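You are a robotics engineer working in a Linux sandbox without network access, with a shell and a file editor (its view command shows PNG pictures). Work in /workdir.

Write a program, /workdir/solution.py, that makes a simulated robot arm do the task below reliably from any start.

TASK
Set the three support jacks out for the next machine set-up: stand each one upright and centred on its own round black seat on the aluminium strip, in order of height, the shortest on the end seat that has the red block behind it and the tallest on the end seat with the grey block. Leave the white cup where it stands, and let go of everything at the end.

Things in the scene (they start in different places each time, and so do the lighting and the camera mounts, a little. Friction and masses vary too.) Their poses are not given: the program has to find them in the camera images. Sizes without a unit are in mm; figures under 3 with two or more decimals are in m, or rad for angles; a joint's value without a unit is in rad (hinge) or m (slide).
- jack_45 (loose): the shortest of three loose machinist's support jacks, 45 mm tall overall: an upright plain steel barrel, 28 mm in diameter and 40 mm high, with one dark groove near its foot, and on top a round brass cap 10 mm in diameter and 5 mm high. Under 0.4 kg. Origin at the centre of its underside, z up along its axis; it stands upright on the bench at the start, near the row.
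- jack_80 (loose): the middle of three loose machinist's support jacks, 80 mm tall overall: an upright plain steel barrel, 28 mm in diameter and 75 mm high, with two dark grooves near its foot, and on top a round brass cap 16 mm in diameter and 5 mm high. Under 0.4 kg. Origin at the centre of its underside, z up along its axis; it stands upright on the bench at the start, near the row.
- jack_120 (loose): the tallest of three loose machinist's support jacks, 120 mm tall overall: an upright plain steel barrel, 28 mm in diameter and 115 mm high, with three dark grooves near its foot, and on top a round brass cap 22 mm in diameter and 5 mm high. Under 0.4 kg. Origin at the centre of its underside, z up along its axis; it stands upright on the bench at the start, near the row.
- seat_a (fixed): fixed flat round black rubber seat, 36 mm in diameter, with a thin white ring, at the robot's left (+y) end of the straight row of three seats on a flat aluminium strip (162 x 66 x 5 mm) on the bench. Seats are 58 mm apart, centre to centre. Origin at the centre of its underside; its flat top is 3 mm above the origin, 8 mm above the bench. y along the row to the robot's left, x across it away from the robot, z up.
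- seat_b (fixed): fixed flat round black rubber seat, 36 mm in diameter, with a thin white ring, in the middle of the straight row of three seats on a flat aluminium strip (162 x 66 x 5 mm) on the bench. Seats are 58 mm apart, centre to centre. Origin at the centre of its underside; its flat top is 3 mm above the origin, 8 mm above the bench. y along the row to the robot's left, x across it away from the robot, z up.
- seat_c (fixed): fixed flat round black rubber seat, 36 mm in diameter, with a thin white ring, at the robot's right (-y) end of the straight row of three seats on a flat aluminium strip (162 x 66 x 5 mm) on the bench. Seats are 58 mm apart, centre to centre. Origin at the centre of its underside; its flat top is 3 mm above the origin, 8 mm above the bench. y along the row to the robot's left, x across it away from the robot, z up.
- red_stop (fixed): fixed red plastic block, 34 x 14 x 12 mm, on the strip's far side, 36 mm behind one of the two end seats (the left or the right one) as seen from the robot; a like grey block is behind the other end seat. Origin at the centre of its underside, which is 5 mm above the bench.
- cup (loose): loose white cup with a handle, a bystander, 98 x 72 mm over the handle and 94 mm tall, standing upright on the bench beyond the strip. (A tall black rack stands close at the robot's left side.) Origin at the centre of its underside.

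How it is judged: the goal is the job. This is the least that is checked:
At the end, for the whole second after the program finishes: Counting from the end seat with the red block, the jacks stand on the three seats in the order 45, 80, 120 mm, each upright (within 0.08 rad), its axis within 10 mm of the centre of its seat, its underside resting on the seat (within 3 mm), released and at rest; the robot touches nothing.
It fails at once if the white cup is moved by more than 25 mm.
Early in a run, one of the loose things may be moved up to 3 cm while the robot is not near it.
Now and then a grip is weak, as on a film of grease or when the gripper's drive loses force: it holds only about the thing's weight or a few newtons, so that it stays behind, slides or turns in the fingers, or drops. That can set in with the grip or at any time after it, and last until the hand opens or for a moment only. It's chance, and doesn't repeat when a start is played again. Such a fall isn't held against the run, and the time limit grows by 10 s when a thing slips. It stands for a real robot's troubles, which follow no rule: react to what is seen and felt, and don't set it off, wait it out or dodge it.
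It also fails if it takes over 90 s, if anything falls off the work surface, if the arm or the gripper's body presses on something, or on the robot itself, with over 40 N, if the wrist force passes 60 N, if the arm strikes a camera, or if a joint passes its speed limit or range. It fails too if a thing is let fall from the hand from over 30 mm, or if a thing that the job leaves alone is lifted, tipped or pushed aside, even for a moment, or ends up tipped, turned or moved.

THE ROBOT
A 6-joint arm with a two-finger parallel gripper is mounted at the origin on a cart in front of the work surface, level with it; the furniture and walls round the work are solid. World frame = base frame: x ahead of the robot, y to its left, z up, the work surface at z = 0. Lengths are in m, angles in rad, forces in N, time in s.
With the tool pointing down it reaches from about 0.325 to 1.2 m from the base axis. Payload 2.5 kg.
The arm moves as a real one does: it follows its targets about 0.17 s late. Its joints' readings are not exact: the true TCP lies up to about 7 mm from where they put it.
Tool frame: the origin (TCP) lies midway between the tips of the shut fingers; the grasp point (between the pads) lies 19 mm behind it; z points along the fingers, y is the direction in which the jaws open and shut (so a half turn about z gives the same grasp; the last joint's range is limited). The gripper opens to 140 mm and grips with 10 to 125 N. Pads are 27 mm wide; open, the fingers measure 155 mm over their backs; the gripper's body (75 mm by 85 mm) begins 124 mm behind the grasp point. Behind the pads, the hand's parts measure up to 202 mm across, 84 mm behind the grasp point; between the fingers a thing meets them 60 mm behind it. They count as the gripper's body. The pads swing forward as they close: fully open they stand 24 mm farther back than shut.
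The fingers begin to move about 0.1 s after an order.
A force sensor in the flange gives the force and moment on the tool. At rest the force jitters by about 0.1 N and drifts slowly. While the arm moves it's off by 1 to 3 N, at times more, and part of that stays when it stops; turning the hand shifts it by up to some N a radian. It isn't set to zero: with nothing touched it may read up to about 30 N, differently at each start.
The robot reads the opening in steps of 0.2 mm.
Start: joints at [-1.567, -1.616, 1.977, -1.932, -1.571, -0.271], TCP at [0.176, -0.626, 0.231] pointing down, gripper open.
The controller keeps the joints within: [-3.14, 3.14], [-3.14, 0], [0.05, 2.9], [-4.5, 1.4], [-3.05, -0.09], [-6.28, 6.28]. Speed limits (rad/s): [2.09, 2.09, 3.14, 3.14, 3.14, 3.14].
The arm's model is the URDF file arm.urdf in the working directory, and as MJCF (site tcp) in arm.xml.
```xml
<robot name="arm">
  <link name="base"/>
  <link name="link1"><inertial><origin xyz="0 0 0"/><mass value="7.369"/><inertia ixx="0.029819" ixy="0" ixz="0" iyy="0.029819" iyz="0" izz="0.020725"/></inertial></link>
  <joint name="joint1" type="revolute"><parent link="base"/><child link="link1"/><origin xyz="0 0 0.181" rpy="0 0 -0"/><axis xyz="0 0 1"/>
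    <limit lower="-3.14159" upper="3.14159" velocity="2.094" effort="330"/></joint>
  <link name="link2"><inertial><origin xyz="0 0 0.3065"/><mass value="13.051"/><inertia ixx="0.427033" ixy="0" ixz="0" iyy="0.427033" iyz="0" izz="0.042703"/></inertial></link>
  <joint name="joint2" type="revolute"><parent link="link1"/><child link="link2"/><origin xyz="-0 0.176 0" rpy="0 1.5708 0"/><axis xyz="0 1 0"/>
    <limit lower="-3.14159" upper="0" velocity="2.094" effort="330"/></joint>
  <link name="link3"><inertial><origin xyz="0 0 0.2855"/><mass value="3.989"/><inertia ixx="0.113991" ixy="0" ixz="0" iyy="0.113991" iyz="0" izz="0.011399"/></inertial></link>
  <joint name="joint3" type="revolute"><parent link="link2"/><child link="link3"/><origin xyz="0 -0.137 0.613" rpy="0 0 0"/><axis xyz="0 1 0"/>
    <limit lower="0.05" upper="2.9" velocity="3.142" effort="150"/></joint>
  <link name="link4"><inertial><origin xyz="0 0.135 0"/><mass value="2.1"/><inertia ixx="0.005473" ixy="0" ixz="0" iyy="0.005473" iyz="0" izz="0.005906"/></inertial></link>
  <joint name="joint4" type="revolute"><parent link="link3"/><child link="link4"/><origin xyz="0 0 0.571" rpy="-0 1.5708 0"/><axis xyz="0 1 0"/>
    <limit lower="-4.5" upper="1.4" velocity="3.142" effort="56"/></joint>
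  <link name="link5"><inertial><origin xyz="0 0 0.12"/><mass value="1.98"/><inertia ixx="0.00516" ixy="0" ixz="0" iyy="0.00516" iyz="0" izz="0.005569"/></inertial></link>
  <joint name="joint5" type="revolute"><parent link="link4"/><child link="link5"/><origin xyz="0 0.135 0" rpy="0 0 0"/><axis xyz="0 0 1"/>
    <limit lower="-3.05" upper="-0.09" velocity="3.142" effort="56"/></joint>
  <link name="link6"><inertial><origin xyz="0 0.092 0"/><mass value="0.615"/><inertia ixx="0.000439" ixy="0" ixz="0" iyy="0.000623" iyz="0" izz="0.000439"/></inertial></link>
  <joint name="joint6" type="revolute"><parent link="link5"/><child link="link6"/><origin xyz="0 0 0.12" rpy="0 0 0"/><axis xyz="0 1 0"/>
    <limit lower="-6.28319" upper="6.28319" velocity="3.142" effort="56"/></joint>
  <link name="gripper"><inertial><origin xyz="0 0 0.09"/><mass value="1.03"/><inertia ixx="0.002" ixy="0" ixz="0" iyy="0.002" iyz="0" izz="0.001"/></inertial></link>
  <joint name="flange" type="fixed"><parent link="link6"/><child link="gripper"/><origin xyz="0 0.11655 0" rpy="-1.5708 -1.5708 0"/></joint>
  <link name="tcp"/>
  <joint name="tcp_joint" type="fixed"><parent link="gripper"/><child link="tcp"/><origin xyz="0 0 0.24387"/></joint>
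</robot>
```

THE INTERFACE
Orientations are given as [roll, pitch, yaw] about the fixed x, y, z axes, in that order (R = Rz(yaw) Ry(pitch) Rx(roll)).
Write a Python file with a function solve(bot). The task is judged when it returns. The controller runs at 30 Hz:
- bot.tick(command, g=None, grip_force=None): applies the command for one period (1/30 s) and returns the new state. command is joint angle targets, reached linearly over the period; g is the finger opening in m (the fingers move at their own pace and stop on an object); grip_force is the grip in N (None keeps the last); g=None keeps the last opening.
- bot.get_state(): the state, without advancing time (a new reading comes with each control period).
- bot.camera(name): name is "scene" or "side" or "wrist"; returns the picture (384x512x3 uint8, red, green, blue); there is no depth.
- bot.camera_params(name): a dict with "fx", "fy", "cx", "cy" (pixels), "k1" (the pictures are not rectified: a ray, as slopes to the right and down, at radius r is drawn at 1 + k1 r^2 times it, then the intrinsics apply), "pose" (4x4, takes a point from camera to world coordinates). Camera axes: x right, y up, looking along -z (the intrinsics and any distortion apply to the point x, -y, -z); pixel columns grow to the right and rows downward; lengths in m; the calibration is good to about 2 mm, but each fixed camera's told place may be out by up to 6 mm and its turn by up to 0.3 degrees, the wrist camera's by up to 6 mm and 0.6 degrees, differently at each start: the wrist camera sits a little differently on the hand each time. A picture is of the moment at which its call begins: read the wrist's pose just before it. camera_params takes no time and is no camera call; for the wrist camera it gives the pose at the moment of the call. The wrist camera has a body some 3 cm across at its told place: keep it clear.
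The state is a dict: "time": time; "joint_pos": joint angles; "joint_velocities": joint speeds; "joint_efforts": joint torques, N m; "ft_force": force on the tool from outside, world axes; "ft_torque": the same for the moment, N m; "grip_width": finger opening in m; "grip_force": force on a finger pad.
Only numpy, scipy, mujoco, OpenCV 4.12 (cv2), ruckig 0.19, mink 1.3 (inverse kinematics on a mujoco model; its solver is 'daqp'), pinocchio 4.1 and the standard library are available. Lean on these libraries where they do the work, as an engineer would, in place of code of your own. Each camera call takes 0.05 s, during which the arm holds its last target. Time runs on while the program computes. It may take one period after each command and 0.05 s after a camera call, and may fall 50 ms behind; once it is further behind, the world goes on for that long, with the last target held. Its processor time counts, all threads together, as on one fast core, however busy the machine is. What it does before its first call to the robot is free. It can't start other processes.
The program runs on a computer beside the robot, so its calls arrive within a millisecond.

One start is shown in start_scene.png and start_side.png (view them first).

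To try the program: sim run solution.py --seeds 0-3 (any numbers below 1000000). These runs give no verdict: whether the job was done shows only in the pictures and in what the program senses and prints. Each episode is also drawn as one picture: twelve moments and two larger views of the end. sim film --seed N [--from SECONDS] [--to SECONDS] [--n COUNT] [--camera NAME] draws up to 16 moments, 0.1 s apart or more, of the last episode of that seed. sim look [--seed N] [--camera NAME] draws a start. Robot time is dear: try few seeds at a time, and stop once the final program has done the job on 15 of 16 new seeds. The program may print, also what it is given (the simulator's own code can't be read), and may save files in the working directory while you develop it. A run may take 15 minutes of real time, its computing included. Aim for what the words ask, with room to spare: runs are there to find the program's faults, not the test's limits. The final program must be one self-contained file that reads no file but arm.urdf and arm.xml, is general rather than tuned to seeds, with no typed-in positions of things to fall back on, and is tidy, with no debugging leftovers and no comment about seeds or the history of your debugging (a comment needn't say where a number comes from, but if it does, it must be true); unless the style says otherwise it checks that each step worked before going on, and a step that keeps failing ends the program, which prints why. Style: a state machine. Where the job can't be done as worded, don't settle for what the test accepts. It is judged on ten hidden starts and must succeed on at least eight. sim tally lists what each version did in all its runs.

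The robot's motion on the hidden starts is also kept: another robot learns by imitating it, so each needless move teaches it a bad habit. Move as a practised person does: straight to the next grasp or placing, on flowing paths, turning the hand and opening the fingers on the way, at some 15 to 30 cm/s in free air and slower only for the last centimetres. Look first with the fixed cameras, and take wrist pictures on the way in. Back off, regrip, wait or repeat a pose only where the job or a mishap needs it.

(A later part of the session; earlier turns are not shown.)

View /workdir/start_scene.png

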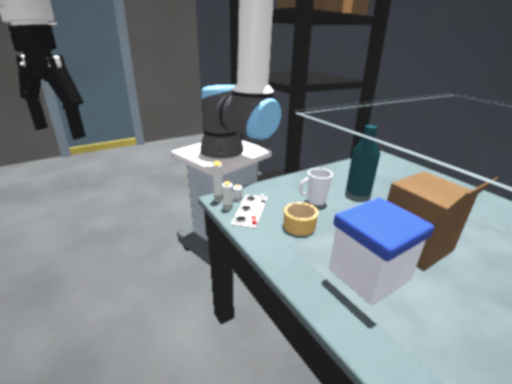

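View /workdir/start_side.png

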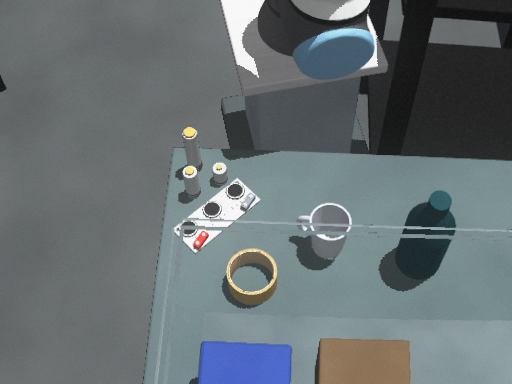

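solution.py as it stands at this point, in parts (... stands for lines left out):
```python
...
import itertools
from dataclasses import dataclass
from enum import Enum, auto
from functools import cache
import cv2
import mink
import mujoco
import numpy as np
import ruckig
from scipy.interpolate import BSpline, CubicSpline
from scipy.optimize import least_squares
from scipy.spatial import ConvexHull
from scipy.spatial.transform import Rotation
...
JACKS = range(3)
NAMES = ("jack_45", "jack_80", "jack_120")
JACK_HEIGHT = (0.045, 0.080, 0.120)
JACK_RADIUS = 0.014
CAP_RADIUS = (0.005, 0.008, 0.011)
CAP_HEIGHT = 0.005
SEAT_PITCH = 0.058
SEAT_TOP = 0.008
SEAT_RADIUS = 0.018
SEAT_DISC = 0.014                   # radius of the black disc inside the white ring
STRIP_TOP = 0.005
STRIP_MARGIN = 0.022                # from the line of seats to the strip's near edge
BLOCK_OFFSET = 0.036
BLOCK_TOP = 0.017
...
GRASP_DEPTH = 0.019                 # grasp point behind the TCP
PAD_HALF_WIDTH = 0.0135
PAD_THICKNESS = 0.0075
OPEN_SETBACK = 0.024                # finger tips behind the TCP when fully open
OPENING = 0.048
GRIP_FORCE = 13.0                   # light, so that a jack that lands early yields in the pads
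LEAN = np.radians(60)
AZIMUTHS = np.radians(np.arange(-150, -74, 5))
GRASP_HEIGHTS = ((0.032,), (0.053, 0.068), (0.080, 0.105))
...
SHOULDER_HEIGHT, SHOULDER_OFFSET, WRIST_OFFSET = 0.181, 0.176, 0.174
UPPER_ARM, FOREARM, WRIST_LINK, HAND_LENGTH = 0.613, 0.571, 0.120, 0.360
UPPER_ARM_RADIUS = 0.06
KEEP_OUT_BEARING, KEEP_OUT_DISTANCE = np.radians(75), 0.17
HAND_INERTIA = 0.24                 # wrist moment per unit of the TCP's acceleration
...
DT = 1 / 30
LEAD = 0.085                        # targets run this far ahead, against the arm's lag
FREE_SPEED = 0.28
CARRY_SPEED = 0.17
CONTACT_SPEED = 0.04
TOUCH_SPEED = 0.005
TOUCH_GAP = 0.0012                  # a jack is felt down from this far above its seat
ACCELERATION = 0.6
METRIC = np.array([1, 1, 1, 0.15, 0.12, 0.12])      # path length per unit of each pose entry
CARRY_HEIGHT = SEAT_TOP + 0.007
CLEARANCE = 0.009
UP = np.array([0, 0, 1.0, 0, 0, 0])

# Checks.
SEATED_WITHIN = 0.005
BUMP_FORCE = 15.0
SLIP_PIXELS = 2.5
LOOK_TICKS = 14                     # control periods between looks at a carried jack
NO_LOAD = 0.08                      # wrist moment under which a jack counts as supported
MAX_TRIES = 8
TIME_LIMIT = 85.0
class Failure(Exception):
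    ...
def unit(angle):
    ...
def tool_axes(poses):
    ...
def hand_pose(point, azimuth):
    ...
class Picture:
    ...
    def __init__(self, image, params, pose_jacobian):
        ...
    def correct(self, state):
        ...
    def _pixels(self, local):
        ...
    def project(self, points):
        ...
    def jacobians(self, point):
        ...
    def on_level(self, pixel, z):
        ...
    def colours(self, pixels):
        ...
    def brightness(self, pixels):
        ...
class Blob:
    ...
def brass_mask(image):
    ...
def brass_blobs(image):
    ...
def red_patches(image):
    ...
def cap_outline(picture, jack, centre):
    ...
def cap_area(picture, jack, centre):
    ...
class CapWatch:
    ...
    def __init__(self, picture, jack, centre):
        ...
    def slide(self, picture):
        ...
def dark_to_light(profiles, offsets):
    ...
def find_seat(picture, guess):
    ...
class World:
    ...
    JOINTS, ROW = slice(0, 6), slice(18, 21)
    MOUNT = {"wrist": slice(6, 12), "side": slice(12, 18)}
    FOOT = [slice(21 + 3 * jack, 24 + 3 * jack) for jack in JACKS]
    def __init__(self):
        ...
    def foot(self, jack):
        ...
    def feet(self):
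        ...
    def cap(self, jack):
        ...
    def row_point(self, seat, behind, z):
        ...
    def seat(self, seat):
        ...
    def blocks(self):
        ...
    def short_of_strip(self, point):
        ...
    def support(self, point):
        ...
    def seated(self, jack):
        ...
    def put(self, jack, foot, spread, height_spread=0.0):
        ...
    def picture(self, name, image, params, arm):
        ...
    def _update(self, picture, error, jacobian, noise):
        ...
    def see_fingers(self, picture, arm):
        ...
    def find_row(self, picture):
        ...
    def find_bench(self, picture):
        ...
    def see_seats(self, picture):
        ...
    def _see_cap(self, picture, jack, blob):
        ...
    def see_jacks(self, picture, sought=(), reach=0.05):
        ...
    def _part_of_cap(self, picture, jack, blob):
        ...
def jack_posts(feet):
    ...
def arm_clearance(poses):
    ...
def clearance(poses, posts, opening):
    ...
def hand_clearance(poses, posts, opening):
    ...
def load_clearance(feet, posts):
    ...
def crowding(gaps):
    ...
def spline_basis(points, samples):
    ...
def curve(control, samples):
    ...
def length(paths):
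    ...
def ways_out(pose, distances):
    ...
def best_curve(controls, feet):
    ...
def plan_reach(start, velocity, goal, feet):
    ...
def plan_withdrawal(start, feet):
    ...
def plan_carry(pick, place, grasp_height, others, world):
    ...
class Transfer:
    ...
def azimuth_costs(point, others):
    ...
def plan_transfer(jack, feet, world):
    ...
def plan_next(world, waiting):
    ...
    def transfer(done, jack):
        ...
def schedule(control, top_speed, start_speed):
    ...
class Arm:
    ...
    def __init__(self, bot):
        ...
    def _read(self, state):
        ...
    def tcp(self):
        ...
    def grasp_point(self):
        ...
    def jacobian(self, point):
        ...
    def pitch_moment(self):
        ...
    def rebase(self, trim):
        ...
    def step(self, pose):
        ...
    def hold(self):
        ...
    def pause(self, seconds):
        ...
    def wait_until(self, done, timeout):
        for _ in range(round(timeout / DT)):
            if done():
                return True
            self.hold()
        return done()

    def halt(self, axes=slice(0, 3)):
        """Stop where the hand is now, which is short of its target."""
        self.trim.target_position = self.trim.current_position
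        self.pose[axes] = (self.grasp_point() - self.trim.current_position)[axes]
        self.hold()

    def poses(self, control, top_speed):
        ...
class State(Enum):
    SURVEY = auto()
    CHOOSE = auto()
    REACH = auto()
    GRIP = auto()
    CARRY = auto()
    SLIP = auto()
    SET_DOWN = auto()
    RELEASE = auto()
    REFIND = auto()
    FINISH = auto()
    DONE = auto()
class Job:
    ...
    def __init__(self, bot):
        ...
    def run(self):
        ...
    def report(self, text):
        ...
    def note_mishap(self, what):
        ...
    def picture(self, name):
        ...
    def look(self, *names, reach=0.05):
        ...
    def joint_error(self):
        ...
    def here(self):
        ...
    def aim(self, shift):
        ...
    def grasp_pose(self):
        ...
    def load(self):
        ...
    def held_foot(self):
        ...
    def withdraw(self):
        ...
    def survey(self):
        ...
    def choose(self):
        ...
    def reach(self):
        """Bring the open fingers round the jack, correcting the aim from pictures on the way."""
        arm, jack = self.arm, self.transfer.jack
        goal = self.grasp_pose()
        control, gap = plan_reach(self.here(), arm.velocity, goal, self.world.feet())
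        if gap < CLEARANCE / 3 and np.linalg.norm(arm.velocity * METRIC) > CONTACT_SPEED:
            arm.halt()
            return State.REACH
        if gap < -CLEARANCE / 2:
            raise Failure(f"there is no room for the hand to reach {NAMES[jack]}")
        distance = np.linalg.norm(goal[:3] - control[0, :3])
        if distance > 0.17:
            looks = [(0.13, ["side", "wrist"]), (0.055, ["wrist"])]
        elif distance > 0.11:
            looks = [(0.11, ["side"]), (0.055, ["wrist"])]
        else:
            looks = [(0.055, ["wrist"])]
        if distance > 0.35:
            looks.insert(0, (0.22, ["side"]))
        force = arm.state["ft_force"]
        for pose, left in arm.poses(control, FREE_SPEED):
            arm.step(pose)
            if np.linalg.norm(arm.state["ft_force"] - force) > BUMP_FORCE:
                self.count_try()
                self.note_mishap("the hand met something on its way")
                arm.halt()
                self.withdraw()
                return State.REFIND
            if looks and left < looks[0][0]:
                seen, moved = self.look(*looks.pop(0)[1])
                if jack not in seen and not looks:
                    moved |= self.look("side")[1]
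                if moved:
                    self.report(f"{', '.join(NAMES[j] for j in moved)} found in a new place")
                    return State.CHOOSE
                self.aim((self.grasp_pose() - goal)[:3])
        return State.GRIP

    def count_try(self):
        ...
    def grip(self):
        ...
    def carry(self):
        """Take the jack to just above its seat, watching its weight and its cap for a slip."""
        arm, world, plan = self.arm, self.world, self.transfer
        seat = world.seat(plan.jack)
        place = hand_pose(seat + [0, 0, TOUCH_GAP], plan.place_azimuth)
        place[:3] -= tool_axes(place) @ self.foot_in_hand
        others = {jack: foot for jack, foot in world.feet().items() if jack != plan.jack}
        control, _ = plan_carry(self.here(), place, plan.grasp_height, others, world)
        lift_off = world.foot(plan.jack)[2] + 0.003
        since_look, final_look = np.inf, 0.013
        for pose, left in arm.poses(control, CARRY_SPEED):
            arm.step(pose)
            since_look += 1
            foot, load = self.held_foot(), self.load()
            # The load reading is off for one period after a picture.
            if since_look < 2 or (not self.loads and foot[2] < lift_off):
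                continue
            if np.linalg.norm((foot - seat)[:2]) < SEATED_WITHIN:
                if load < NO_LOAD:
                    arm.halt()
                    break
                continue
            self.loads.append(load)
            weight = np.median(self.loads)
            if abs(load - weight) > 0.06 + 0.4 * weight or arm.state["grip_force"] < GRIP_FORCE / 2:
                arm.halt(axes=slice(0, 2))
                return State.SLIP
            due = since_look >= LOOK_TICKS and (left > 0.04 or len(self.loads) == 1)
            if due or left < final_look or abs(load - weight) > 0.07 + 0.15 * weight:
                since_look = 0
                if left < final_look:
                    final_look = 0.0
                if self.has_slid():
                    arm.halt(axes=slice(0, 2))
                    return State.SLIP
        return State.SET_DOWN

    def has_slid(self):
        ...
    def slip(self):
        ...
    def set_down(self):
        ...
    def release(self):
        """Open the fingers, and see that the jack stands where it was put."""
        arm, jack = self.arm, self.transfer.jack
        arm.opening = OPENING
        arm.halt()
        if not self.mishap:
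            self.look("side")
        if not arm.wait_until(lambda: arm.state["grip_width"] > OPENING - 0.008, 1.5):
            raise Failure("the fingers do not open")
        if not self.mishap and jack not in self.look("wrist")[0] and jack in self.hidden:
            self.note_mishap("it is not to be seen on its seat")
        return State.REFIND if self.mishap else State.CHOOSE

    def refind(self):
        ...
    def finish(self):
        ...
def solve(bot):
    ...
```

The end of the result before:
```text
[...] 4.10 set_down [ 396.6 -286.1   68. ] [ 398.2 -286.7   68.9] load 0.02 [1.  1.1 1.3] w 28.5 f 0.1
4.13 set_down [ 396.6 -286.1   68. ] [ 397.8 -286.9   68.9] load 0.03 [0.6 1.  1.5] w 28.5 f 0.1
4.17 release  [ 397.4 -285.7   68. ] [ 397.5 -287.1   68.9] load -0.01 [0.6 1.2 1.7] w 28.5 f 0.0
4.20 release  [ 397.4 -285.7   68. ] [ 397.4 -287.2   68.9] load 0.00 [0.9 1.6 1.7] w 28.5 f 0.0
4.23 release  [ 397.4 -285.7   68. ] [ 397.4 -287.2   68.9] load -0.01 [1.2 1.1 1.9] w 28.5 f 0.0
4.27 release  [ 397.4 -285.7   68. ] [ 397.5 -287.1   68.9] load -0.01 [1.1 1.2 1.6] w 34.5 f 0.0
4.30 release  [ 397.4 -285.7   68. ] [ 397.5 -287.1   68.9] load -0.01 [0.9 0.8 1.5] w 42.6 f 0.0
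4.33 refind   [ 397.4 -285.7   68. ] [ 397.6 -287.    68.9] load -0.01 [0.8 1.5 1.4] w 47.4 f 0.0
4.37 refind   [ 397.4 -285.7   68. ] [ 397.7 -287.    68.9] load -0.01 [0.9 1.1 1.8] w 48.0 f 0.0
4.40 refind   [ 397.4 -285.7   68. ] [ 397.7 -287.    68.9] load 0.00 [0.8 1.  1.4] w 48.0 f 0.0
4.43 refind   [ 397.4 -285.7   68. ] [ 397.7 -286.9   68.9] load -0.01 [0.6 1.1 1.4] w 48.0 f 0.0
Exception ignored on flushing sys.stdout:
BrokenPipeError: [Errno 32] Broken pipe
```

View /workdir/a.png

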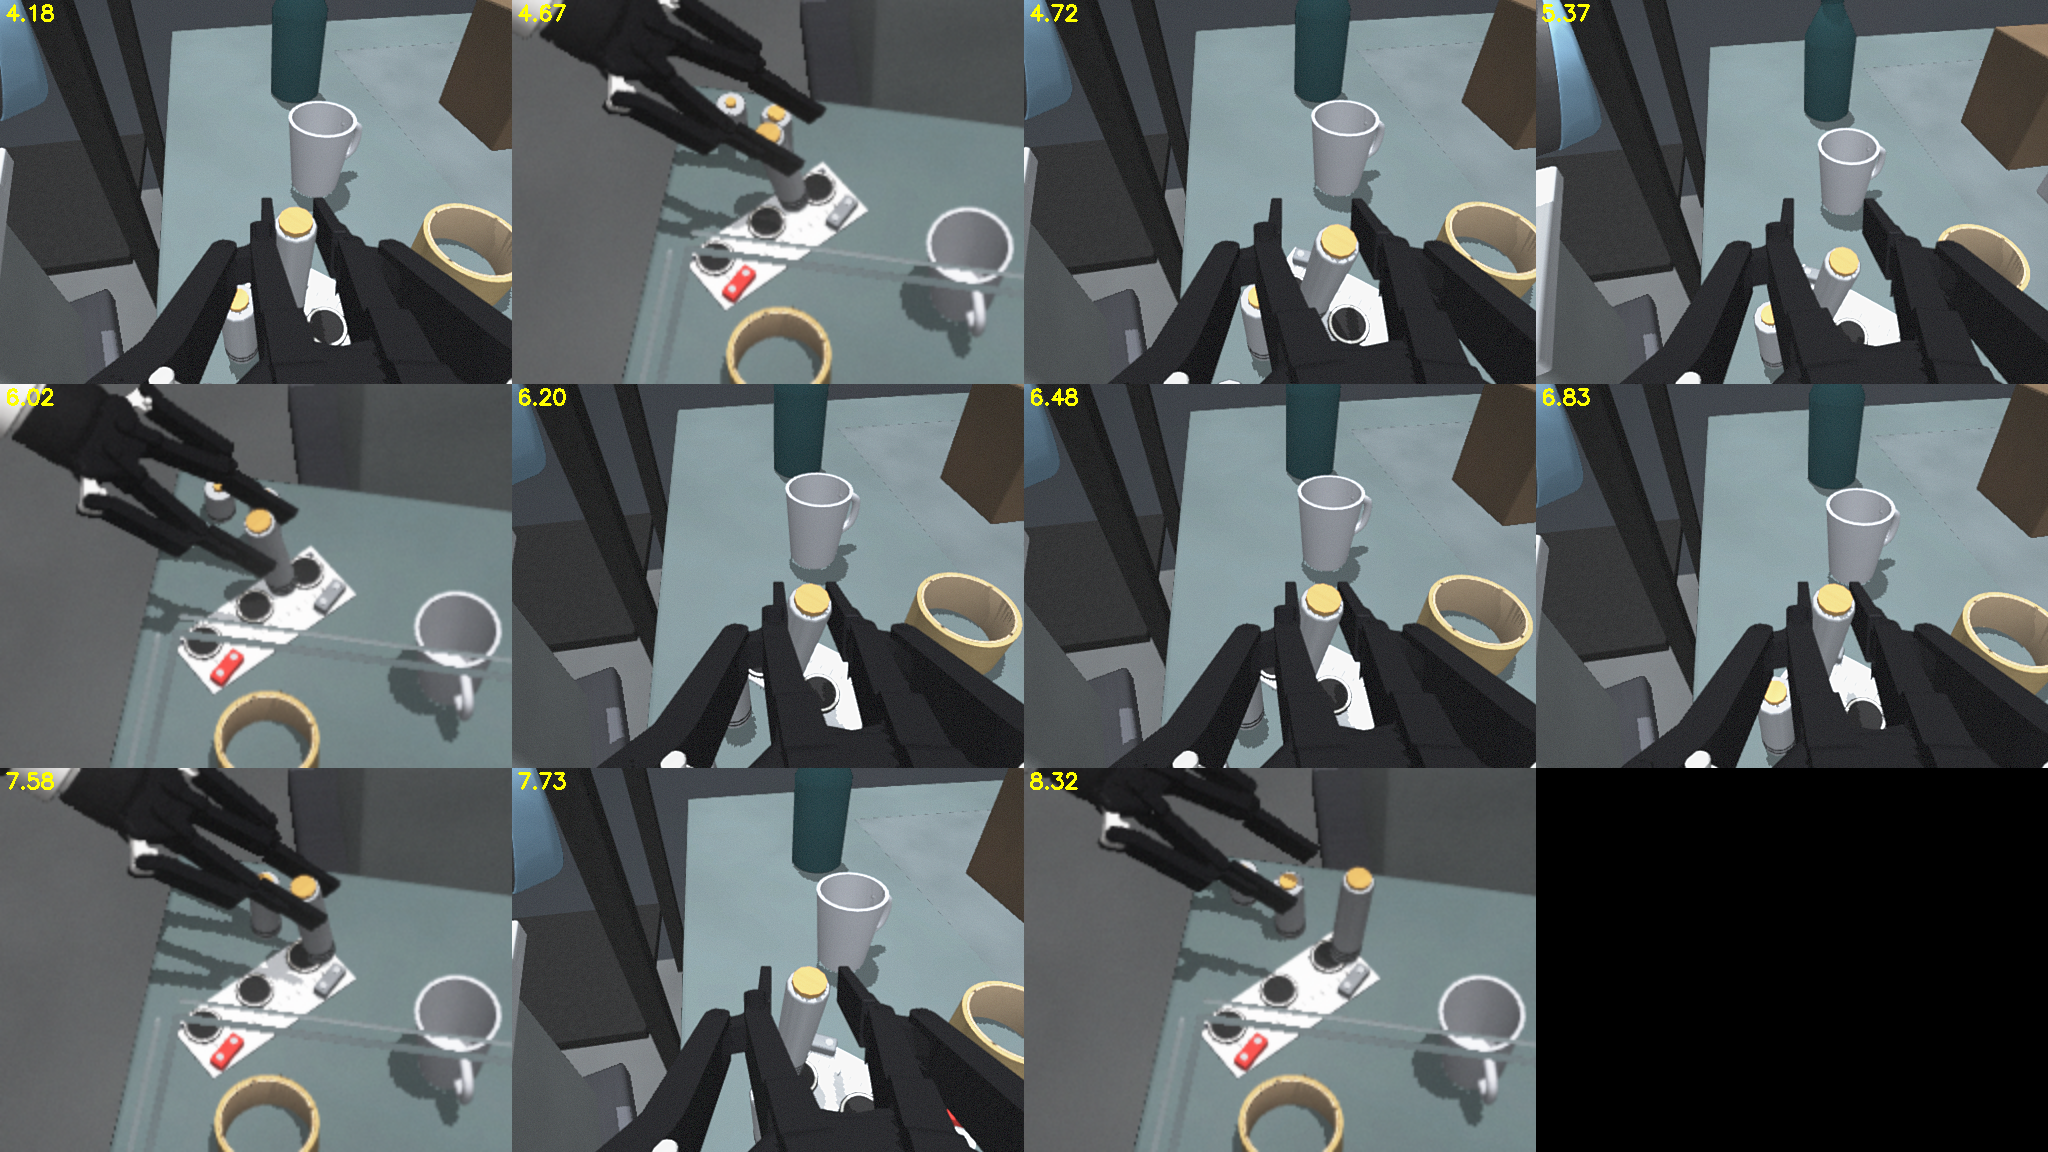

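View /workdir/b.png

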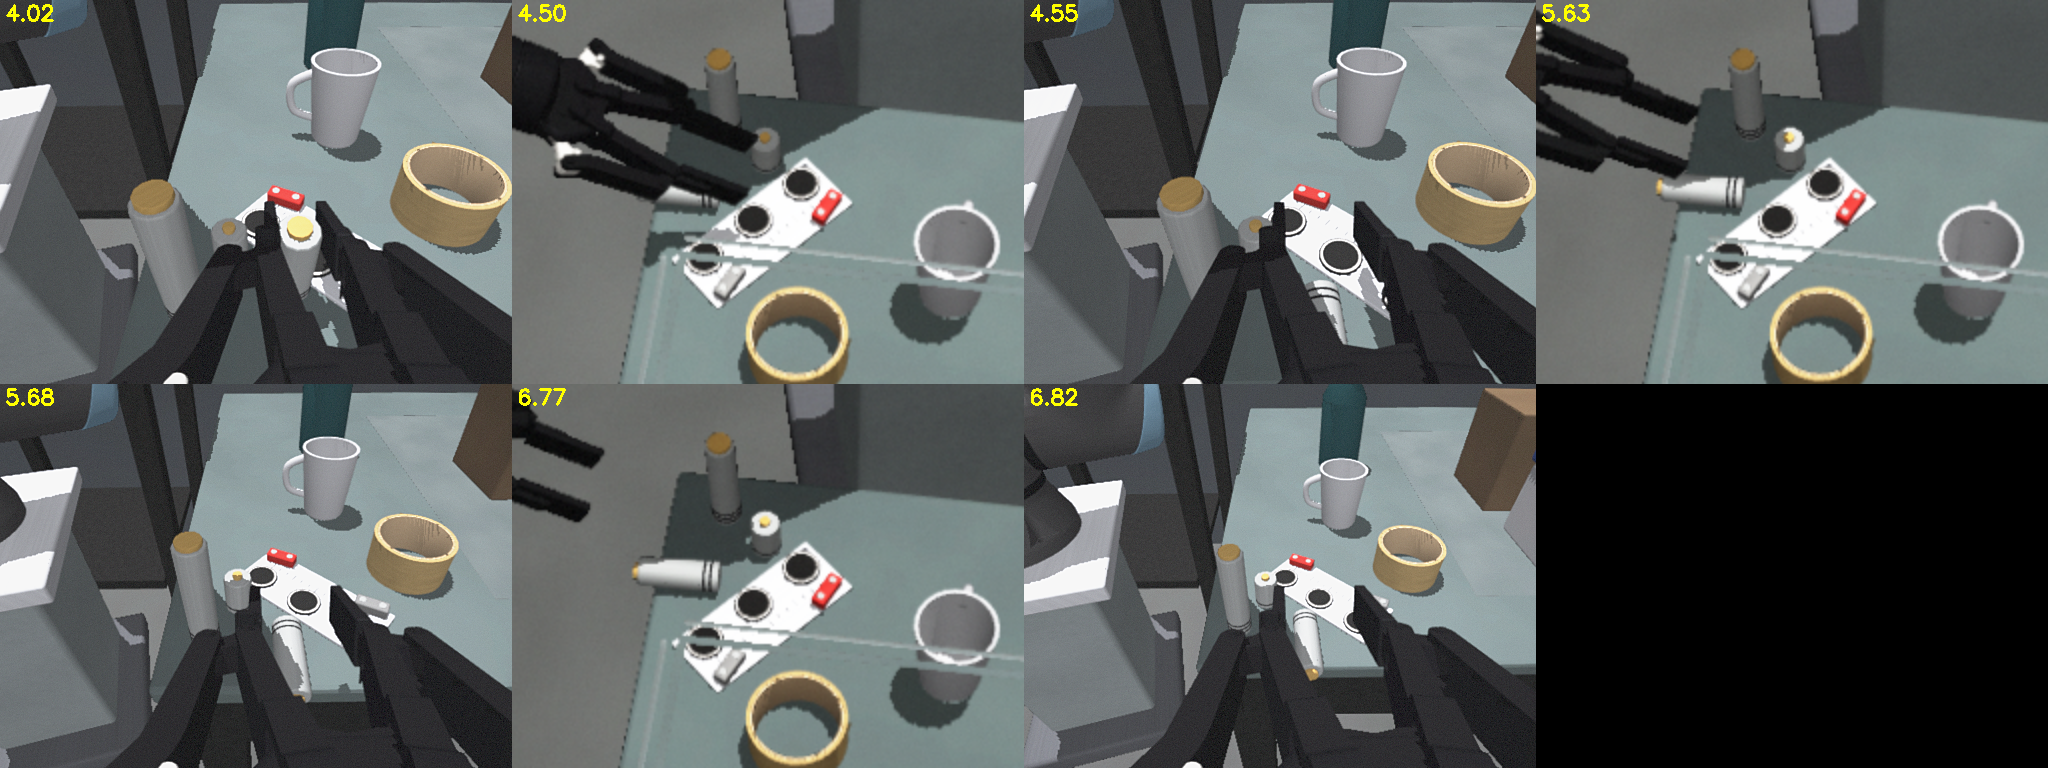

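```bash
cd /workdir; python - <<'E'
s=open('solution.py').read()
def rep(a,b):
    global s
    assert s.count(a)==1,(s.count(a),a); s=s.replace(a,b)
def between(a,b,new):
    global s
    i=s.index(a);j=s.index(b,i);s=s[:i]+new+s[j:]
between("    def halt(self","    def poses",'''    def halt(self, axes=slice(0, 3), coast=0.0):
        """Stop short of the target: where the hand is now, or will be after coasting a moment."""
        self.trim.target_position = self.trim.current_position
        stop = self.grasp_point() + coast * self.tcp_velocity - self.trim.current_position
        self.pose[axes] = stop[axes]
        self.hold()

''')
rep('''GRIP_FORCE / 2:
                arm.halt(axes=slice(0, 2))''','''GRIP_FORCE / 2:
                arm.halt(LEVEL, coast=FALL_TIME)''')
rep("arm.halt(axes=slice(0, 2))","arm.halt(LEVEL)")
rep("UP = np.array([0, 0, 1.0, 0, 0, 0])\n","FALL_TIME = np.sqrt(2 * CARRY_HEIGHT / 9.81)\nUP = np.array([0, 0, 1.0, 0, 0, 0])\nLEVEL = slice(0, 2)\n")
between('        if not self.mishap and jack not in self.look("wrist")',"        return State.REFIND if",'''        if not self.mishap:
            picture = self.picture("wrist")
            if jack not in self.world.see_jacks(picture)[0] and self.cap_watch.slide(picture):
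                self.note_mishap("it moved as it was let go")
''')
open('solution.py','w').write(s)
E
awk 'length>100{print FILENAME": "FNR": "length}' solution.py; sed -n '1,110p;440,1000p' solution.py
```

```text
solution.py: 421: 104
solution.py: 422: 101
solution.py: 423: 102
solution.py: 426: 105
solution.py: 746: 101
solution.py: 782: 101
"""Stand three support jacks on their seats, in order of height.

With the tool pointing straight down, the upper arm leans back into the rack at the robot's
left. The hand therefore leans in from the right, jaws level and camera on top, and takes each
jack from the side. Jacks are carried just clear of the seats, round one another where possible.

A hand pose is [x, y, z, azimuth, lean, roll]: the grasp point, the compass direction from it
to the wrist, the tool's angle from the vertical, and its turn about its own axis.
"""
import itertools
from dataclasses import dataclass
from enum import Enum, auto
from functools import cache

import cv2
import mink
import mujoco
import numpy as np
import ruckig
from scipy.interpolate import BSpline, CubicSpline
from scipy.optimize import least_squares
from scipy.spatial import ConvexHull
from scipy.spatial.transform import Rotation

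cv2.setNumThreads(1)

# Things. Jacks are numbered 0, 1, 2 from the shortest, seats 0, 1, 2 from the red block.
JACKS = range(3)
NAMES = ("jack_45", "jack_80", "jack_120")
JACK_HEIGHT = (0.045, 0.080, 0.120)
JACK_RADIUS = 0.014
CAP_RADIUS = (0.005, 0.008, 0.011)
CAP_HEIGHT = 0.005
SEAT_PITCH = 0.058
SEAT_TOP = 0.008
SEAT_RADIUS = 0.018
SEAT_DISC = 0.014                   # radius of the black disc inside the white ring
STRIP_TOP = 0.005
STRIP_MARGIN = 0.022                # from the line of seats to the strip's near edge
BLOCK_OFFSET = 0.036
BLOCK_TOP = 0.017

# Hand.
GRASP_DEPTH = 0.019                 # grasp point behind the TCP
PAD_HALF_WIDTH = 0.0135
PAD_THICKNESS = 0.0075
OPEN_SETBACK = 0.024                # finger tips behind the TCP when fully open
OPENING = 0.048
GRIP_FORCE = 13.0                   # light, so that a jack that lands early yields in the pads
LEAN = np.radians(60)
AZIMUTHS = np.radians(np.arange(-150, -74, 5))
GRASP_HEIGHTS = ((0.032,), (0.053, 0.068), (0.080, 0.105))

# Arm. It must stay on its own side of an upright plane: the face of the rack, as measured in
# camera pictures of the cell.
SHOULDER_HEIGHT, SHOULDER_OFFSET, WRIST_OFFSET = 0.181, 0.176, 0.174
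UPPER_ARM, FOREARM, WRIST_LINK, HAND_LENGTH = 0.613, 0.571, 0.120, 0.360
UPPER_ARM_RADIUS = 0.06
KEEP_OUT_BEARING, KEEP_OUT_DISTANCE = np.radians(75), 0.17
HAND_INERTIA = 0.24                 # wrist moment per unit of the TCP's acceleration

# Motion.
DT = 1 / 30
LEAD = 0.085                        # targets run this far ahead, against the arm's lag
FREE_SPEED = 0.28
CARRY_SPEED = 0.17
CONTACT_SPEED = 0.04
TOUCH_SPEED = 0.005
TOUCH_GAP = 0.0012                  # a jack is felt down from this far above its seat
ACCELERATION = 0.6
METRIC = np.array([1, 1, 1, 0.15, 0.12, 0.12])      # path length per unit of each pose entry
CARRY_HEIGHT = SEAT_TOP + 0.007
CLEARANCE = 0.009
FALL_TIME = np.sqrt(2 * CARRY_HEIGHT / 9.81)
UP = np.array([0, 0, 1.0, 0, 0, 0])
LEVEL = slice(0, 2)

# Checks.
SEATED_WITHIN = 0.005
BUMP_FORCE = 15.0
SLIP_PIXELS = 2.5
LOOK_TICKS = 14                     # control periods between looks at a carried jack
NO_LOAD = 0.08                      # wrist moment under which a jack counts as supported
MAX_TRIES = 8
TIME_LIMIT = 85.0


class Failure(Exception):
    """The job cannot go on."""


def unit(angle):
    return np.stack([np.cos(angle), np.sin(angle)], axis=-1)


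def tool_axes(poses):
    """Tool-to-world rotation matrices of hand poses."""
    (ca, sa), (cl, sl), (cr, sr) = (np.moveaxis(unit(poses[..., i]), -1, 0) for i in (3, 4, 5))
    top = np.stack([-ca * cl, -sa * cl, sl], axis=-1)
    across = np.stack([-sa, ca, np.zeros_like(sa)], axis=-1)
    along = np.stack([-ca * sl, -sa * sl, -cl], axis=-1)
    cr, sr = cr[..., None], sr[..., None]
    return np.stack([cr * top + sr * across, cr * across - sr * top, along], axis=-1)


def hand_pose(point, azimuth):
    return np.r_[point, azimuth, LEAN, 0.0]


# ---------------------------------------------------------------------------- perception
                error = picture.project(centre) - picture.project(point)
                used += self._update(picture, error, jacobian, 0.4 / share ** 2)
        return used

    def _see_cap(self, picture, jack, blob):
        cap = self.cap(jack)
        fullness = blob.area / cap_area(picture, jack, cap)
        if not 0.68 < fullness < 1.3:
            return False
        jacobian, by_point = picture.jacobians(cap)
        jacobian[:, self.FOOT[jack]] = by_point
        noise = 0.4 + 0.4 * abs(1 - fullness) * np.sqrt(blob.area)
        return self._update(picture, blob.pixel - picture.project(cap), jacobian, noise)

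    def see_jacks(self, picture, sought=(), reach=0.05):
        """Update the jacks from their caps, and search for the sought ones if they are not there.

        Returns the jacks seen where they were expected and those found somewhere else.
        """
        blobs = brass_blobs(picture.image)
        seen, moved = set(), set()
        for jack in sorted(self.found, reverse=True):
            expected = picture.project(self.cap(jack))
            blob = min(blobs, key=lambda b: np.linalg.norm(b.pixel - expected), default=None)
            if blob and self._see_cap(picture, jack, blob):
                seen.add(jack)
                blobs.remove(blob)
        for jack in sorted(set(sought) - seen, reverse=True):
            known = jack in self.found
            near = self.foot(jack) if known else np.r_[self.seat(1)[:2], 0.0]
            rise = np.array([0, 0, JACK_HEIGHT[jack] - CAP_HEIGHT / 2])
            options = []
            for blob in blobs:
                cap = picture.on_level(blob.pixel, near[2] + rise[2])
                misfit = abs(np.log(blob.area / cap_area(picture, jack, cap)))
                if (misfit < 0.3 and np.linalg.norm(cap - rise - near) < (reach if known else 0.2)
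                        and not any(self._part_of_cap(picture, other, blob)
                                    for other in self.found - seen - {jack})):
                    options.append((misfit, blob, cap - rise))
            if options:
                _, blob, foot = min(options, key=lambda option: option[0])
                height_spread = np.sqrt(np.diag(self.covariance)[self.FOOT[jack]][2])
                self.put(jack, foot, 0.03, height_spread)
                self._see_cap(picture, jack, blob)
                blobs.remove(blob)
                (seen if known and np.linalg.norm(foot - near) < 0.004 else moved).add(jack)
        return seen, moved

    def _part_of_cap(self, picture, jack, blob):
        cap = self.cap(jack)
        width = np.sqrt(cap_area(picture, jack, cap))
        return np.linalg.norm(blob.pixel - picture.project(cap)) < 0.7 * width


# ---------------------------------------------------------------------------- planning

def jack_posts(feet):
    """Standing jacks as posts (x, y, top, radius)."""
    return [np.r_[foot[:2], foot[2] + JACK_HEIGHT[jack], JACK_RADIUS]
            for jack, foot in feet.items()]


def arm_clearance(poses):
    """Gap between the upper arm and the keep-out plane."""
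    along = tool_axes(poses)[..., 2]
    wrist = poses[..., :3] - (HAND_LENGTH - GRASP_DEPTH) * along
    pan = (np.arctan2(wrist[..., 1], wrist[..., 0])
           - np.arcsin(WRIST_OFFSET / np.linalg.norm(wrist[..., :2], axis=-1)))
    link_angle = np.arctan2(np.sum(along[..., :2] * unit(pan), axis=-1), -along[..., 2])
    out = np.sum(wrist[..., :2] * unit(pan), axis=-1) - WRIST_LINK * np.cos(link_angle)
    up = wrist[..., 2] - SHOULDER_HEIGHT - WRIST_LINK * np.sin(link_angle)
    span = np.hypot(out, up)
    cosine = (UPPER_ARM ** 2 + span ** 2 - FOREARM ** 2) / (2 * UPPER_ARM * span)
    rise = np.arctan2(up, out) + np.arccos(cosine.clip(-1, 1))
    bearing = KEEP_OUT_BEARING - pan
    towards = np.cos(rise) * np.cos(bearing)
    # The shoulder itself passes under the rack's shelves.
    nearest = SHOULDER_OFFSET * np.sin(bearing) + np.maximum(0.09 * towards, UPPER_ARM * towards)
    return KEEP_OUT_DISTANCE - UPPER_ARM_RADIUS - nearest


def clearance(poses, posts, opening):
    return np.minimum(hand_clearance(poses, posts, opening), arm_clearance(poses))


def hand_clearance(poses, posts, opening):
    """Least gap between the hand (pads, links and body, as boxes) and some posts."""
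    if not posts:
        return np.ones(poses.shape[:-1])
    balls = np.array([(x, y, z) for x, y, top, _ in posts
                      for z in np.arange(top - 0.009, 0.01, -0.012)], np.float32)
    axes = tool_axes(poses).reshape(-1, 3, 3).astype(np.float32)
    origins = np.einsum("ni,nij->nj", poses[..., :3].reshape(-1, 3).astype(np.float32), axes)
    x, y, z = (axes[:, :, i] @ balls.T - origins[:, i, None] for i in range(3))
    x, y, back = np.abs(x), np.abs(y), GRASP_DEPTH - z
    face = opening / 2
    nearest = np.inf
    for half_x, y0, y1, back0, back1 in ((PAD_HALF_WIDTH, face, face + PAD_THICKNESS, 0, 0.065),
                                         (0.018, 0, face + 0.008, 0.065, 0.14),
                                         (PAD_HALF_WIDTH, 0, face + 0.031, 0.068, 0.14),
                                         (PAD_HALF_WIDTH, 0, 0.068, 0.11, 0.18),
                                         (0.038, 0, 0.045, 0.14, 0.3)):
        nearest = np.minimum(nearest, np.maximum(x - half_x, 0) ** 2 + (y - y.clip(y0, y1)) ** 2
                             + (back - back.clip(back0, back1)) ** 2)
    return np.sqrt(nearest.min(axis=1)).reshape(poses.shape[:-1]) - JACK_RADIUS


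def load_clearance(feet, posts):
    """Least gap between a carried jack and some posts, beside them or above them."""
    posts = np.array(posts)
    beside = np.linalg.norm(feet[..., None, :2] - posts[:, :2], axis=-1) - posts[:, 3]
    return np.maximum(beside - JACK_RADIUS, feet[..., None, 2] - posts[:, 2]).min(axis=-1)


def crowding(gaps):
    """Cost, in metres of detour, of the gaps along each path."""
    shortfall = np.maximum(CLEARANCE - gaps, 0) / CLEARANCE
    return 2 * shortfall.max(axis=-1) ** 2 + 0.5 * shortfall.mean(axis=-1)


@cache
def spline_basis(points, samples):
    knots = np.r_[0, 0, 0, np.linspace(0, 1, points - 2), 1, 1, 1]
    return BSpline.design_matrix(np.linspace(0, 1, samples), knots, 3).toarray()


def curve(control, samples):
    return spline_basis(control.shape[-2], samples) @ control


def length(paths):
    return np.linalg.norm(np.diff(paths, axis=-2) * METRIC, axis=-1).sum(axis=-1)


def ways_out(pose, distances):
    """Steps that draw the hand back and up."""
    return [distance * np.r_[np.cos(slope) * unit(pose[3]), np.sin(slope), 0, 0, 0]
            for slope in np.radians([25, 45, 65, 85]) for distance in distances]


def best_curve(controls, feet):
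    """The shortest of some curves that keeps the open hand clear of the jacks, and its gap."""
    controls = np.array(controls)
    paths = curve(controls, 24)
    gaps = clearance(paths, jack_posts(feet), OPENING)
    best = np.argmin(length(paths) + crowding(gaps))
    return controls[best], gaps[best].min()


def plan_reach(start, velocity, goal, feet):
    """Control points of the open hand's way to a grasp, and the least gap on that way."""
    distance = np.linalg.norm(goal[:3] - start[:3])
    if np.linalg.norm(velocity * METRIC) > CONTACT_SPEED:
        exits = [velocity * min(0.2, 1.5 * distance)]
        entries = ways_out(goal, np.minimum(np.array([0.35, 0.55]) * distance, 0.12))
    elif distance > 0.25:
        exits = [(goal - start) * [0.3, 0.3, 0.1, 0.45, 0.45, 0.45]]
        entries = ways_out(goal, [0.12])
    else:
        exits, entries = (ways_out(pose, [0.05, 0.08, 0.12]) for pose in (start, goal))
        if distance < 0.06:
            exits.append((goal - start) / 3)
            entries.append((start - goal) / 3)
    return best_curve([[start, start + out / 2, start + out, goal + way, goal + way / 2, goal]
                       for out in exits for way in entries], feet)


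def plan_withdrawal(start, feet):
    controls = [np.linspace(start, start + way, 4) for way in ways_out(start, [0.08, 0.12])]
    return best_curve(controls, feet)[0]


def plan_carry(pick, place, grasp_height, others, world):
    """Control points and cost of a jack's way to its seat: low and round the others, or over."""
    posts = jack_posts(others)
    span = place - pick
    aside = np.r_[unit(np.arctan2(span[1], span[0]) + np.pi / 2), 0, 0, 0, 0]
    swerves = np.arange(-0.06, 0.061, 0.02)
    levels = [post[2] + 0.012 for post in posts]
    if len(others) < 2:
        levels = [max(levels + [JACK_HEIGHT[0] + 0.012])]
        shapes = [(levels[0], 0, 0)]
    else:
        shapes = [(level, 0, 0) for level in levels]
        shapes += [(CARRY_HEIGHT, a, b) for a in swerves for b in swerves]
    level, first, second = np.array(shapes).T[..., None]
    rise, fall = ((level + grasp_height - end[2]) * UP for end in (pick, place))
    controls = np.stack(np.broadcast_arrays(
        pick, pick + 0.6 * rise, pick + rise,
        pick + rise + 0.28 * span * (1 - UP) + first * aside,
        place + fall - 0.28 * span * (1 - UP) + second * aside,
        place + fall, place + 0.6 * fall, place), axis=1)
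    paths = curve(controls, 28)
    feet = paths[..., :3] - [0, 0, grasp_height]
    inside = -(feet[..., :2] @ world.bench[:, :2].T + world.bench[:, 2]).max(axis=-1)
    costs = (length(paths) + 3 * (level[:, 0] - CARRY_HEIGHT)
             + crowding(load_clearance(feet, posts + world.blocks()))
             + crowding(inside - min(CLEARANCE, inside[0, 0] - CLEARANCE)))
    few = np.argsort(costs)[:16]
    costs = costs[few] + crowding(clearance(paths[few], posts, 2 * JACK_RADIUS))
    return controls[few[np.argmin(costs)]], costs.min()


@dataclass
class Transfer:
    jack: int
    grasp_height: float
    pick_azimuth: float
    place_azimuth: float
    cost: float


def azimuth_costs(point, others):
    """How cramped each azimuth is for the open hand at a point and just behind it."""
    poses = np.array([hand_pose(point, azimuth) for azimuth in AZIMUTHS])
    poses = np.repeat(poses[:, None], 3, axis=1)
    poses[..., :3] -= np.array([0, 0.02, 0.04])[:, None] * tool_axes(poses)[..., 2]
    gaps = clearance(poses, jack_posts(others), OPENING)
    return (2 * crowding(gaps) + 3 * np.maximum(2 * CLEARANCE - gaps.min(axis=1), 0)
            + 0.03 * (AZIMUTHS - AZIMUTHS.mean()) ** 2)


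def plan_transfer(jack, feet, world):
    others = {other: foot for other, foot in feet.items() if other != jack}
    turns = 0.03 * np.abs(AZIMUTHS[:, None] - AZIMUTHS)
    options = []
    for rank, height in enumerate(GRASP_HEIGHTS[jack]):
        pick, place = feet[jack] + [0, 0, height], world.seat(jack) + [0, 0, height]
        costs = azimuth_costs(pick, others)[:, None] + azimuth_costs(place, others) + turns
        azimuths = AZIMUTHS[list(np.unravel_index(np.argmin(costs), costs.shape))]
        _, carry = plan_carry(hand_pose(pick, azimuths[0]), hand_pose(place, azimuths[1]),
                              height, others, world)
        options.append(Transfer(jack, height, *azimuths, costs.min() + carry + 0.03 * rank))
    return min(options, key=lambda option: option.cost)


def plan_next(world, waiting):
    """The first transfer of the best order in which to move the waiting jacks."""

    @cache
    def transfer(done, jack):
        feet = world.feet() | {other: world.seat(other) for other in done}
        return plan_transfer(jack, feet, world)

    orders = [[transfer(frozenset(order[:i]), jack) for i, jack in enumerate(order)]
              for order in itertools.permutations(waiting)]
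    return min(orders, key=lambda order: sum(step.cost for step in order))[0]


def schedule(control, top_speed, start_speed):
    """A curve's poses at each control period: slow at the ends and in tight bends."""
    path = curve(control, 90)
    if length(path) < 0.0005:
        return path[-1:]
    steps = np.diff(path, axis=0) * METRIC
    sizes = np.linalg.norm(steps, axis=1)
    travelled = np.r_[0, np.cumsum(sizes)]
    bends = np.linalg.norm(np.diff(steps / sizes[:, None], axis=0), axis=1) / sizes[1:]
    limits = np.r_[max(start_speed, CONTACT_SPEED),
                   np.sqrt(1.5 * ACCELERATION / (bends + 1e-9)).clip(CONTACT_SPEED, top_speed),
                   CONTACT_SPEED]
    apart = np.abs(travelled[:, None] - travelled)
    speeds = np.sqrt(limits ** 2 + 2 * ACCELERATION * apart).min(axis=1)
    clock = np.r_[0, np.cumsum(2 * sizes / (speeds[1:] + speeds[:-1]))]

    # Ruckig eases the clock in and out, so that the motion starts and ends without a jolt.
    request, easing = ruckig.InputParameter(1), ruckig.Trajectory(1)
    request.current_position, request.target_position = [0.0], [clock[-1]]
    request.current_velocity = [1.0 if start_speed > CONTACT_SPEED else 0.0]
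    request.max_velocity, request.max_acceleration, request.max_jerk = [1.0], [8.0], [120.0]
    ruckig.Ruckig(1).calculate(request, easing)
    times = [easing.at_time(t)[0][0] for t in np.arange(DT, easing.duration + DT, DT)]
    return CubicSpline(clock, path)(np.minimum(times, clock[-1]))


# ---------------------------------------------------------------------------- motion

class Arm:
    """Streams hand poses to the robot, plus a smoothly varying position trim."""

    def __init__(self, bot):
        self.bot = bot
        self.model = mujoco.MjModel.from_xml_path("arm.xml")
        self.commanded = mink.Configuration(self.model)
        self.measured = mink.Configuration(self.model)
        self.task = mink.FrameTask("tcp", "site", position_cost=1.0, orientation_cost=1.0)
        self.trimmer = ruckig.Ruckig(3, DT)
        self.trim, self.trim_step = ruckig.InputParameter(3), ruckig.OutputParameter(3)
        self.trim.max_velocity = [0.08] * 3
        self.trim.max_acceleration = [0.5] * 3
        self.trim.max_jerk = [8.0] * 3
        self.opening = None
        self.state = bot.get_state()
        self.tcp_velocity = self.tcp_acceleration = np.zeros(3)
        self.measured.update(self.state["joint_pos"])
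        self.commanded.update(self.state["joint_pos"])

        tcp, axes = self.tcp()
        upright = np.r_[tcp - GRASP_DEPTH * axes[:, 2], AZIMUTHS.mean(), 0.0, 0.0]
        roll = Rotation.from_matrix(tool_axes(upright).T @ axes).as_rotvec()[2]
        self.pose = np.r_[upright[:5], roll]
        self.velocity = np.zeros(6)

    def _read(self, state):
        self.measured.update(state["joint_pos"])
        velocity = self.jacobian(self.tcp()[0])[0] @ state["joint_velocities"]
        self.tcp_acceleration = (velocity - self.tcp_velocity) / (state["time"] - self.state["time"])
        self.tcp_velocity, self.state = velocity, state

    def tcp(self):
        site = self.measured.data.site("tcp")
        return site.xpos.copy(), site.xmat.reshape(3, 3).copy()

    def grasp_point(self):
        tcp, axes = self.tcp()
        return tcp - GRASP_DEPTH * axes[:, 2]

    def jacobian(self, point):
        linear, angular = np.zeros((2, 3, 6))
        mujoco.mj_jac(self.model, self.measured.data, linear, angular, point,
                      self.model.body("gripper").id)
        return linear, angular

    def pitch_moment(self):
        """Moment about the jaws' axis: it grows with a load and falls when that is supported."""
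        axes = self.tcp()[1]
        return (-axes[:, 1] @ self.state["ft_torque"]
                - HAND_INERTIA * axes[:, 0] @ self.tcp_acceleration)

    def rebase(self, trim):
        """Move all of the trim but the given part into the pose, leaving the target as it is."""
        self.pose[:3] += np.array(self.trim.current_position) - trim
        self.trim.current_position = self.trim.target_position = list(trim)

    def step(self, pose):
        self.velocity = (pose - self.pose) / DT
        self.pose = pose.copy()
        self.trimmer.update(self.trim, self.trim_step)
        self.trim_step.pass_to_input(self.trim)
        target = pose + LEAD * self.velocity
        axes = tool_axes(target)
        tcp = target[:3] + self.trim.current_position + GRASP_DEPTH * axes[:, 2]
        self.task.set_target(mink.SE3.from_rotation_and_translation(mink.SO3.from_matrix(axes), tcp))
        for _ in range(2):
            change = mink.solve_ik(self.commanded, [self.task], 1.0, "daqp", damping=1e-9)
            self.commanded.integrate_inplace(change, 1.0)
        self._read(self.bot.tick(self.commanded.q, self.opening, GRIP_FORCE))

    def hold(self):
        self.step(self.pose)

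    def pause(self, seconds):
        for _ in range(round(seconds / DT)):
            self.hold()

    def wait_until(self, done, timeout):
        for _ in range(round(timeout / DT)):
            if done():
                return True
            self.hold()
        return done()

    def halt(self, axes=slice(0, 3), coast=0.0):
        """Stop short of the target: where the hand is now, or will be after coasting a moment."""
        self.trim.target_position = self.trim.current_position
        stop = self.grasp_point() + coast * self.tcp_velocity - self.trim.current_position
        self.pose[axes] = stop[axes]
        self.hold()

    def poses(self, control, top_speed):
        """Poses along a curve, each with the distance that is left after it."""
        poses = schedule(control, top_speed, np.linalg.norm(self.velocity * METRIC))
        steps = np.linalg.norm(np.diff(poses[:, :3], axis=0), axis=1)
        return zip(poses, np.r_[np.cumsum(steps[::-1])[::-1], 0.0])


# ---------------------------------------------------------------------------- the job

class State(Enum):
    SURVEY = auto()
    CHOOSE = auto()
    REACH = auto()
    GRIP = auto()
    CARRY = auto()
    SLIP = auto()
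    SET_DOWN = auto()
    RELEASE = auto()
    REFIND = auto()
    FINISH = auto()
    DONE = auto()


class Job:
    """The state machine: each state is the method of that name, and returns the next state."""

    def __init__(self, bot):
        self.bot = bot
        self.arm = Arm(bot)
        self.world = World()
        self.transfer = None
        self.tries = [0, 0, 0]
        self.hidden = set()         # jacks that the last side picture did not show
        self.empty_moment = 0.0     # pitch moment before the jack is lifted
        self.cap_watch = None
        self.foot_in_hand = None    # the held jack's foot from the grasp point, in tool axes
        self.loads = []             # load readings since the held jack left the ground
        self.slid = 0.0             # how far the held jack has slid in the fingers
        self.mishap = False

    def run(self):
        state = State.SURVEY
        while state is not State.DONE:
            if self.arm.state["time"] > TIME_LIMIT:
                raise Failure("out of time")
            state = getattr(self, state.name.lower())()

    def report(self, text):
        print(f"{self.arm.state['time']:5.1f} s  {text}")

    def note_mishap(self, what):
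        self.report(f"{NAMES[self.transfer.jack]}: {what}")
        self.mishap = True

    def picture(self, name):
        params = self.bot.camera_params(name)
        return self.world.picture(name, self.bot.camera(name), params, self.arm)

    def look(self, *names, reach=0.05):
        """Update the world from some cameras. Returns the jacks seen and those that moved."""
        seen, moved = set(), set()
        for name in names:
            # From the wrist, glimpses of other things pass for caps too easily to search freely.
            sought = JACKS if name == "side" else [jack for jack in self.hidden
                                                   if not self.world.seated(jack)]
            picture = self.picture(name)
            in_place, elsewhere = self.world.see_jacks(picture, sought, reach)
            self.world.see_seats(picture)
            seen |= in_place | elsewhere
            moved |= elsewhere
            if name == "side":
                self.hidden = set(JACKS) - in_place - elsewhere
        return seen, moved

    def joint_error(self):
        """How far the grasp point is from where the joints' readings put it."""
        return self.arm.jacobian(self.arm.grasp_point())[0] @ self.world.state[World.JOINTS]

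    def here(self):
        """The pose from which the next curve starts."""
        self.arm.rebase(-self.joint_error())
        return self.arm.pose.copy()

    def aim(self, shift):
        """Shift the end of the present curve."""
        self.arm.trim.target_position = list(shift - self.joint_error())

    def grasp_pose(self):
        plan = self.transfer
        return hand_pose(self.world.foot(plan.jack) + [0, 0, plan.grasp_height], plan.pick_azimuth)

    def load(self):
        return self.arm.pitch_moment() - self.empty_moment

    def held_foot(self):
        return self.arm.grasp_point() + self.joint_error() + self.arm.tcp()[1] @ self.foot_in_hand

    def withdraw(self):
        for pose, _ in self.arm.poses(plan_withdrawal(self.here(), self.world.feet()), FREE_SPEED):
            self.arm.step(pose)

    def survey(self):
        """Find the seats and the jacks, and the wrist camera's place on the hand."""
        for _ in range(MAX_TRIES):
            picture = self.picture("side")
            if self.world.find_row(picture) and any(self.world.see_jacks(picture, JACKS)):
                break
        else:
            raise Failure("the side camera does not show the seats and the jacks")
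        self.hidden = set(JACKS) - self.world.found
        self.world.find_bench(picture)
        if not any(self.world.see_fingers(self.picture("wrist"), self.arm)
                   for _ in range(MAX_TRIES)):
            raise Failure("the wrist camera does not show the fingers")
        self.arm.opening = OPENING
        return State.CHOOSE

    def choose(self):
        waiting = [jack for jack in sorted(self.world.found) if not self.world.seated(jack)]
        if not waiting:
            return State.FINISH
        self.transfer = plan_next(self.world, waiting)
        return State.REACH

    def reach(self):
        """Bring the open fingers round the jack, correcting the aim from pictures on the way."""
        arm, jack = self.arm, self.transfer.jack
        goal = self.grasp_pose()
        control, gap = plan_reach(self.here(), arm.velocity, goal, self.world.feet())
        if gap < CLEARANCE / 3 and np.linalg.norm(arm.velocity * METRIC) > CONTACT_SPEED:
            arm.halt()
            return State.REACH
        if gap < -CLEARANCE / 2:
            raise Failure(f"there is no room for the hand to reach {NAMES[jack]}")
        distance = np.linalg.norm(goal[:3] - control[0, :3])
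        if distance > 0.17:
            looks = [(0.13, ["side", "wrist"]), (0.055, ["wrist"])]
        elif distance > 0.11:
            looks = [(0.11, ["side"]), (0.055, ["wrist"])]
        else:
            looks = [(0.055, ["wrist"])]
        if distance > 0.35:
            looks.insert(0, (0.22, ["side"]))
        force = arm.state["ft_force"]
        for pose, left in arm.poses(control, FREE_SPEED):
            arm.step(pose)
            if np.linalg.norm(arm.state["ft_force"] - force) > BUMP_FORCE:
                self.count_try()
                self.note_mishap("the hand met something on its way")
                arm.halt()
                self.withdraw()
                return State.REFIND
            if looks and left < looks[0][0]:
                seen, moved = self.look(*looks.pop(0)[1])
                if jack not in seen and not looks:
                    moved |= self.look("side")[1]
                if moved:
                    self.report(f"{', '.join(NAMES[j] for j in moved)} found in a new place")
                    return State.CHOOSE
                self.aim((self.grasp_pose() - goal)[:3])
        return State.GRIP

    def count_try(self):
        jack = self.transfer.jack
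        self.tries[jack] += 1
        if self.tries[jack] > MAX_TRIES:
            raise Failure(f"{NAMES[jack]} is not on its seat after {MAX_TRIES} tries")

    def grip(self):
        """Close on the barrel, and note how the jack sits in the hand."""
        arm, world, jack = self.arm, self.world, self.transfer.jack
        self.count_try()
        arm.hold()
        arm.opening = 0.0
        arm.hold()
        self.look("side")
        arm.hold()
        self.empty_moment = arm.pitch_moment()
        closed = arm.wait_until(lambda: arm.state["grip_force"] > GRIP_FORCE / 2, 0.5)
        if not closed or abs(arm.state["grip_width"] - 2 * JACK_RADIUS) > 0.007:
            self.note_mishap("the fingers did not close firmly on the barrel")
            return State.RELEASE

        self.cap_watch = CapWatch(self.picture("wrist"), jack, world.cap(jack))
        self.foot_in_hand = (world.foot(jack) - self.here()[:3]) @ tool_axes(arm.pose)
        self.foot_in_hand[1] = 0.0      # the pads have centred it
        self.loads, self.slid = [], 0.0
        return State.CARRY

    def carry(self):
        """Take the jack to just above its seat, watching its weight and its cap for a slip."""
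        arm, world, plan = self.arm, self.world, self.transfer
```

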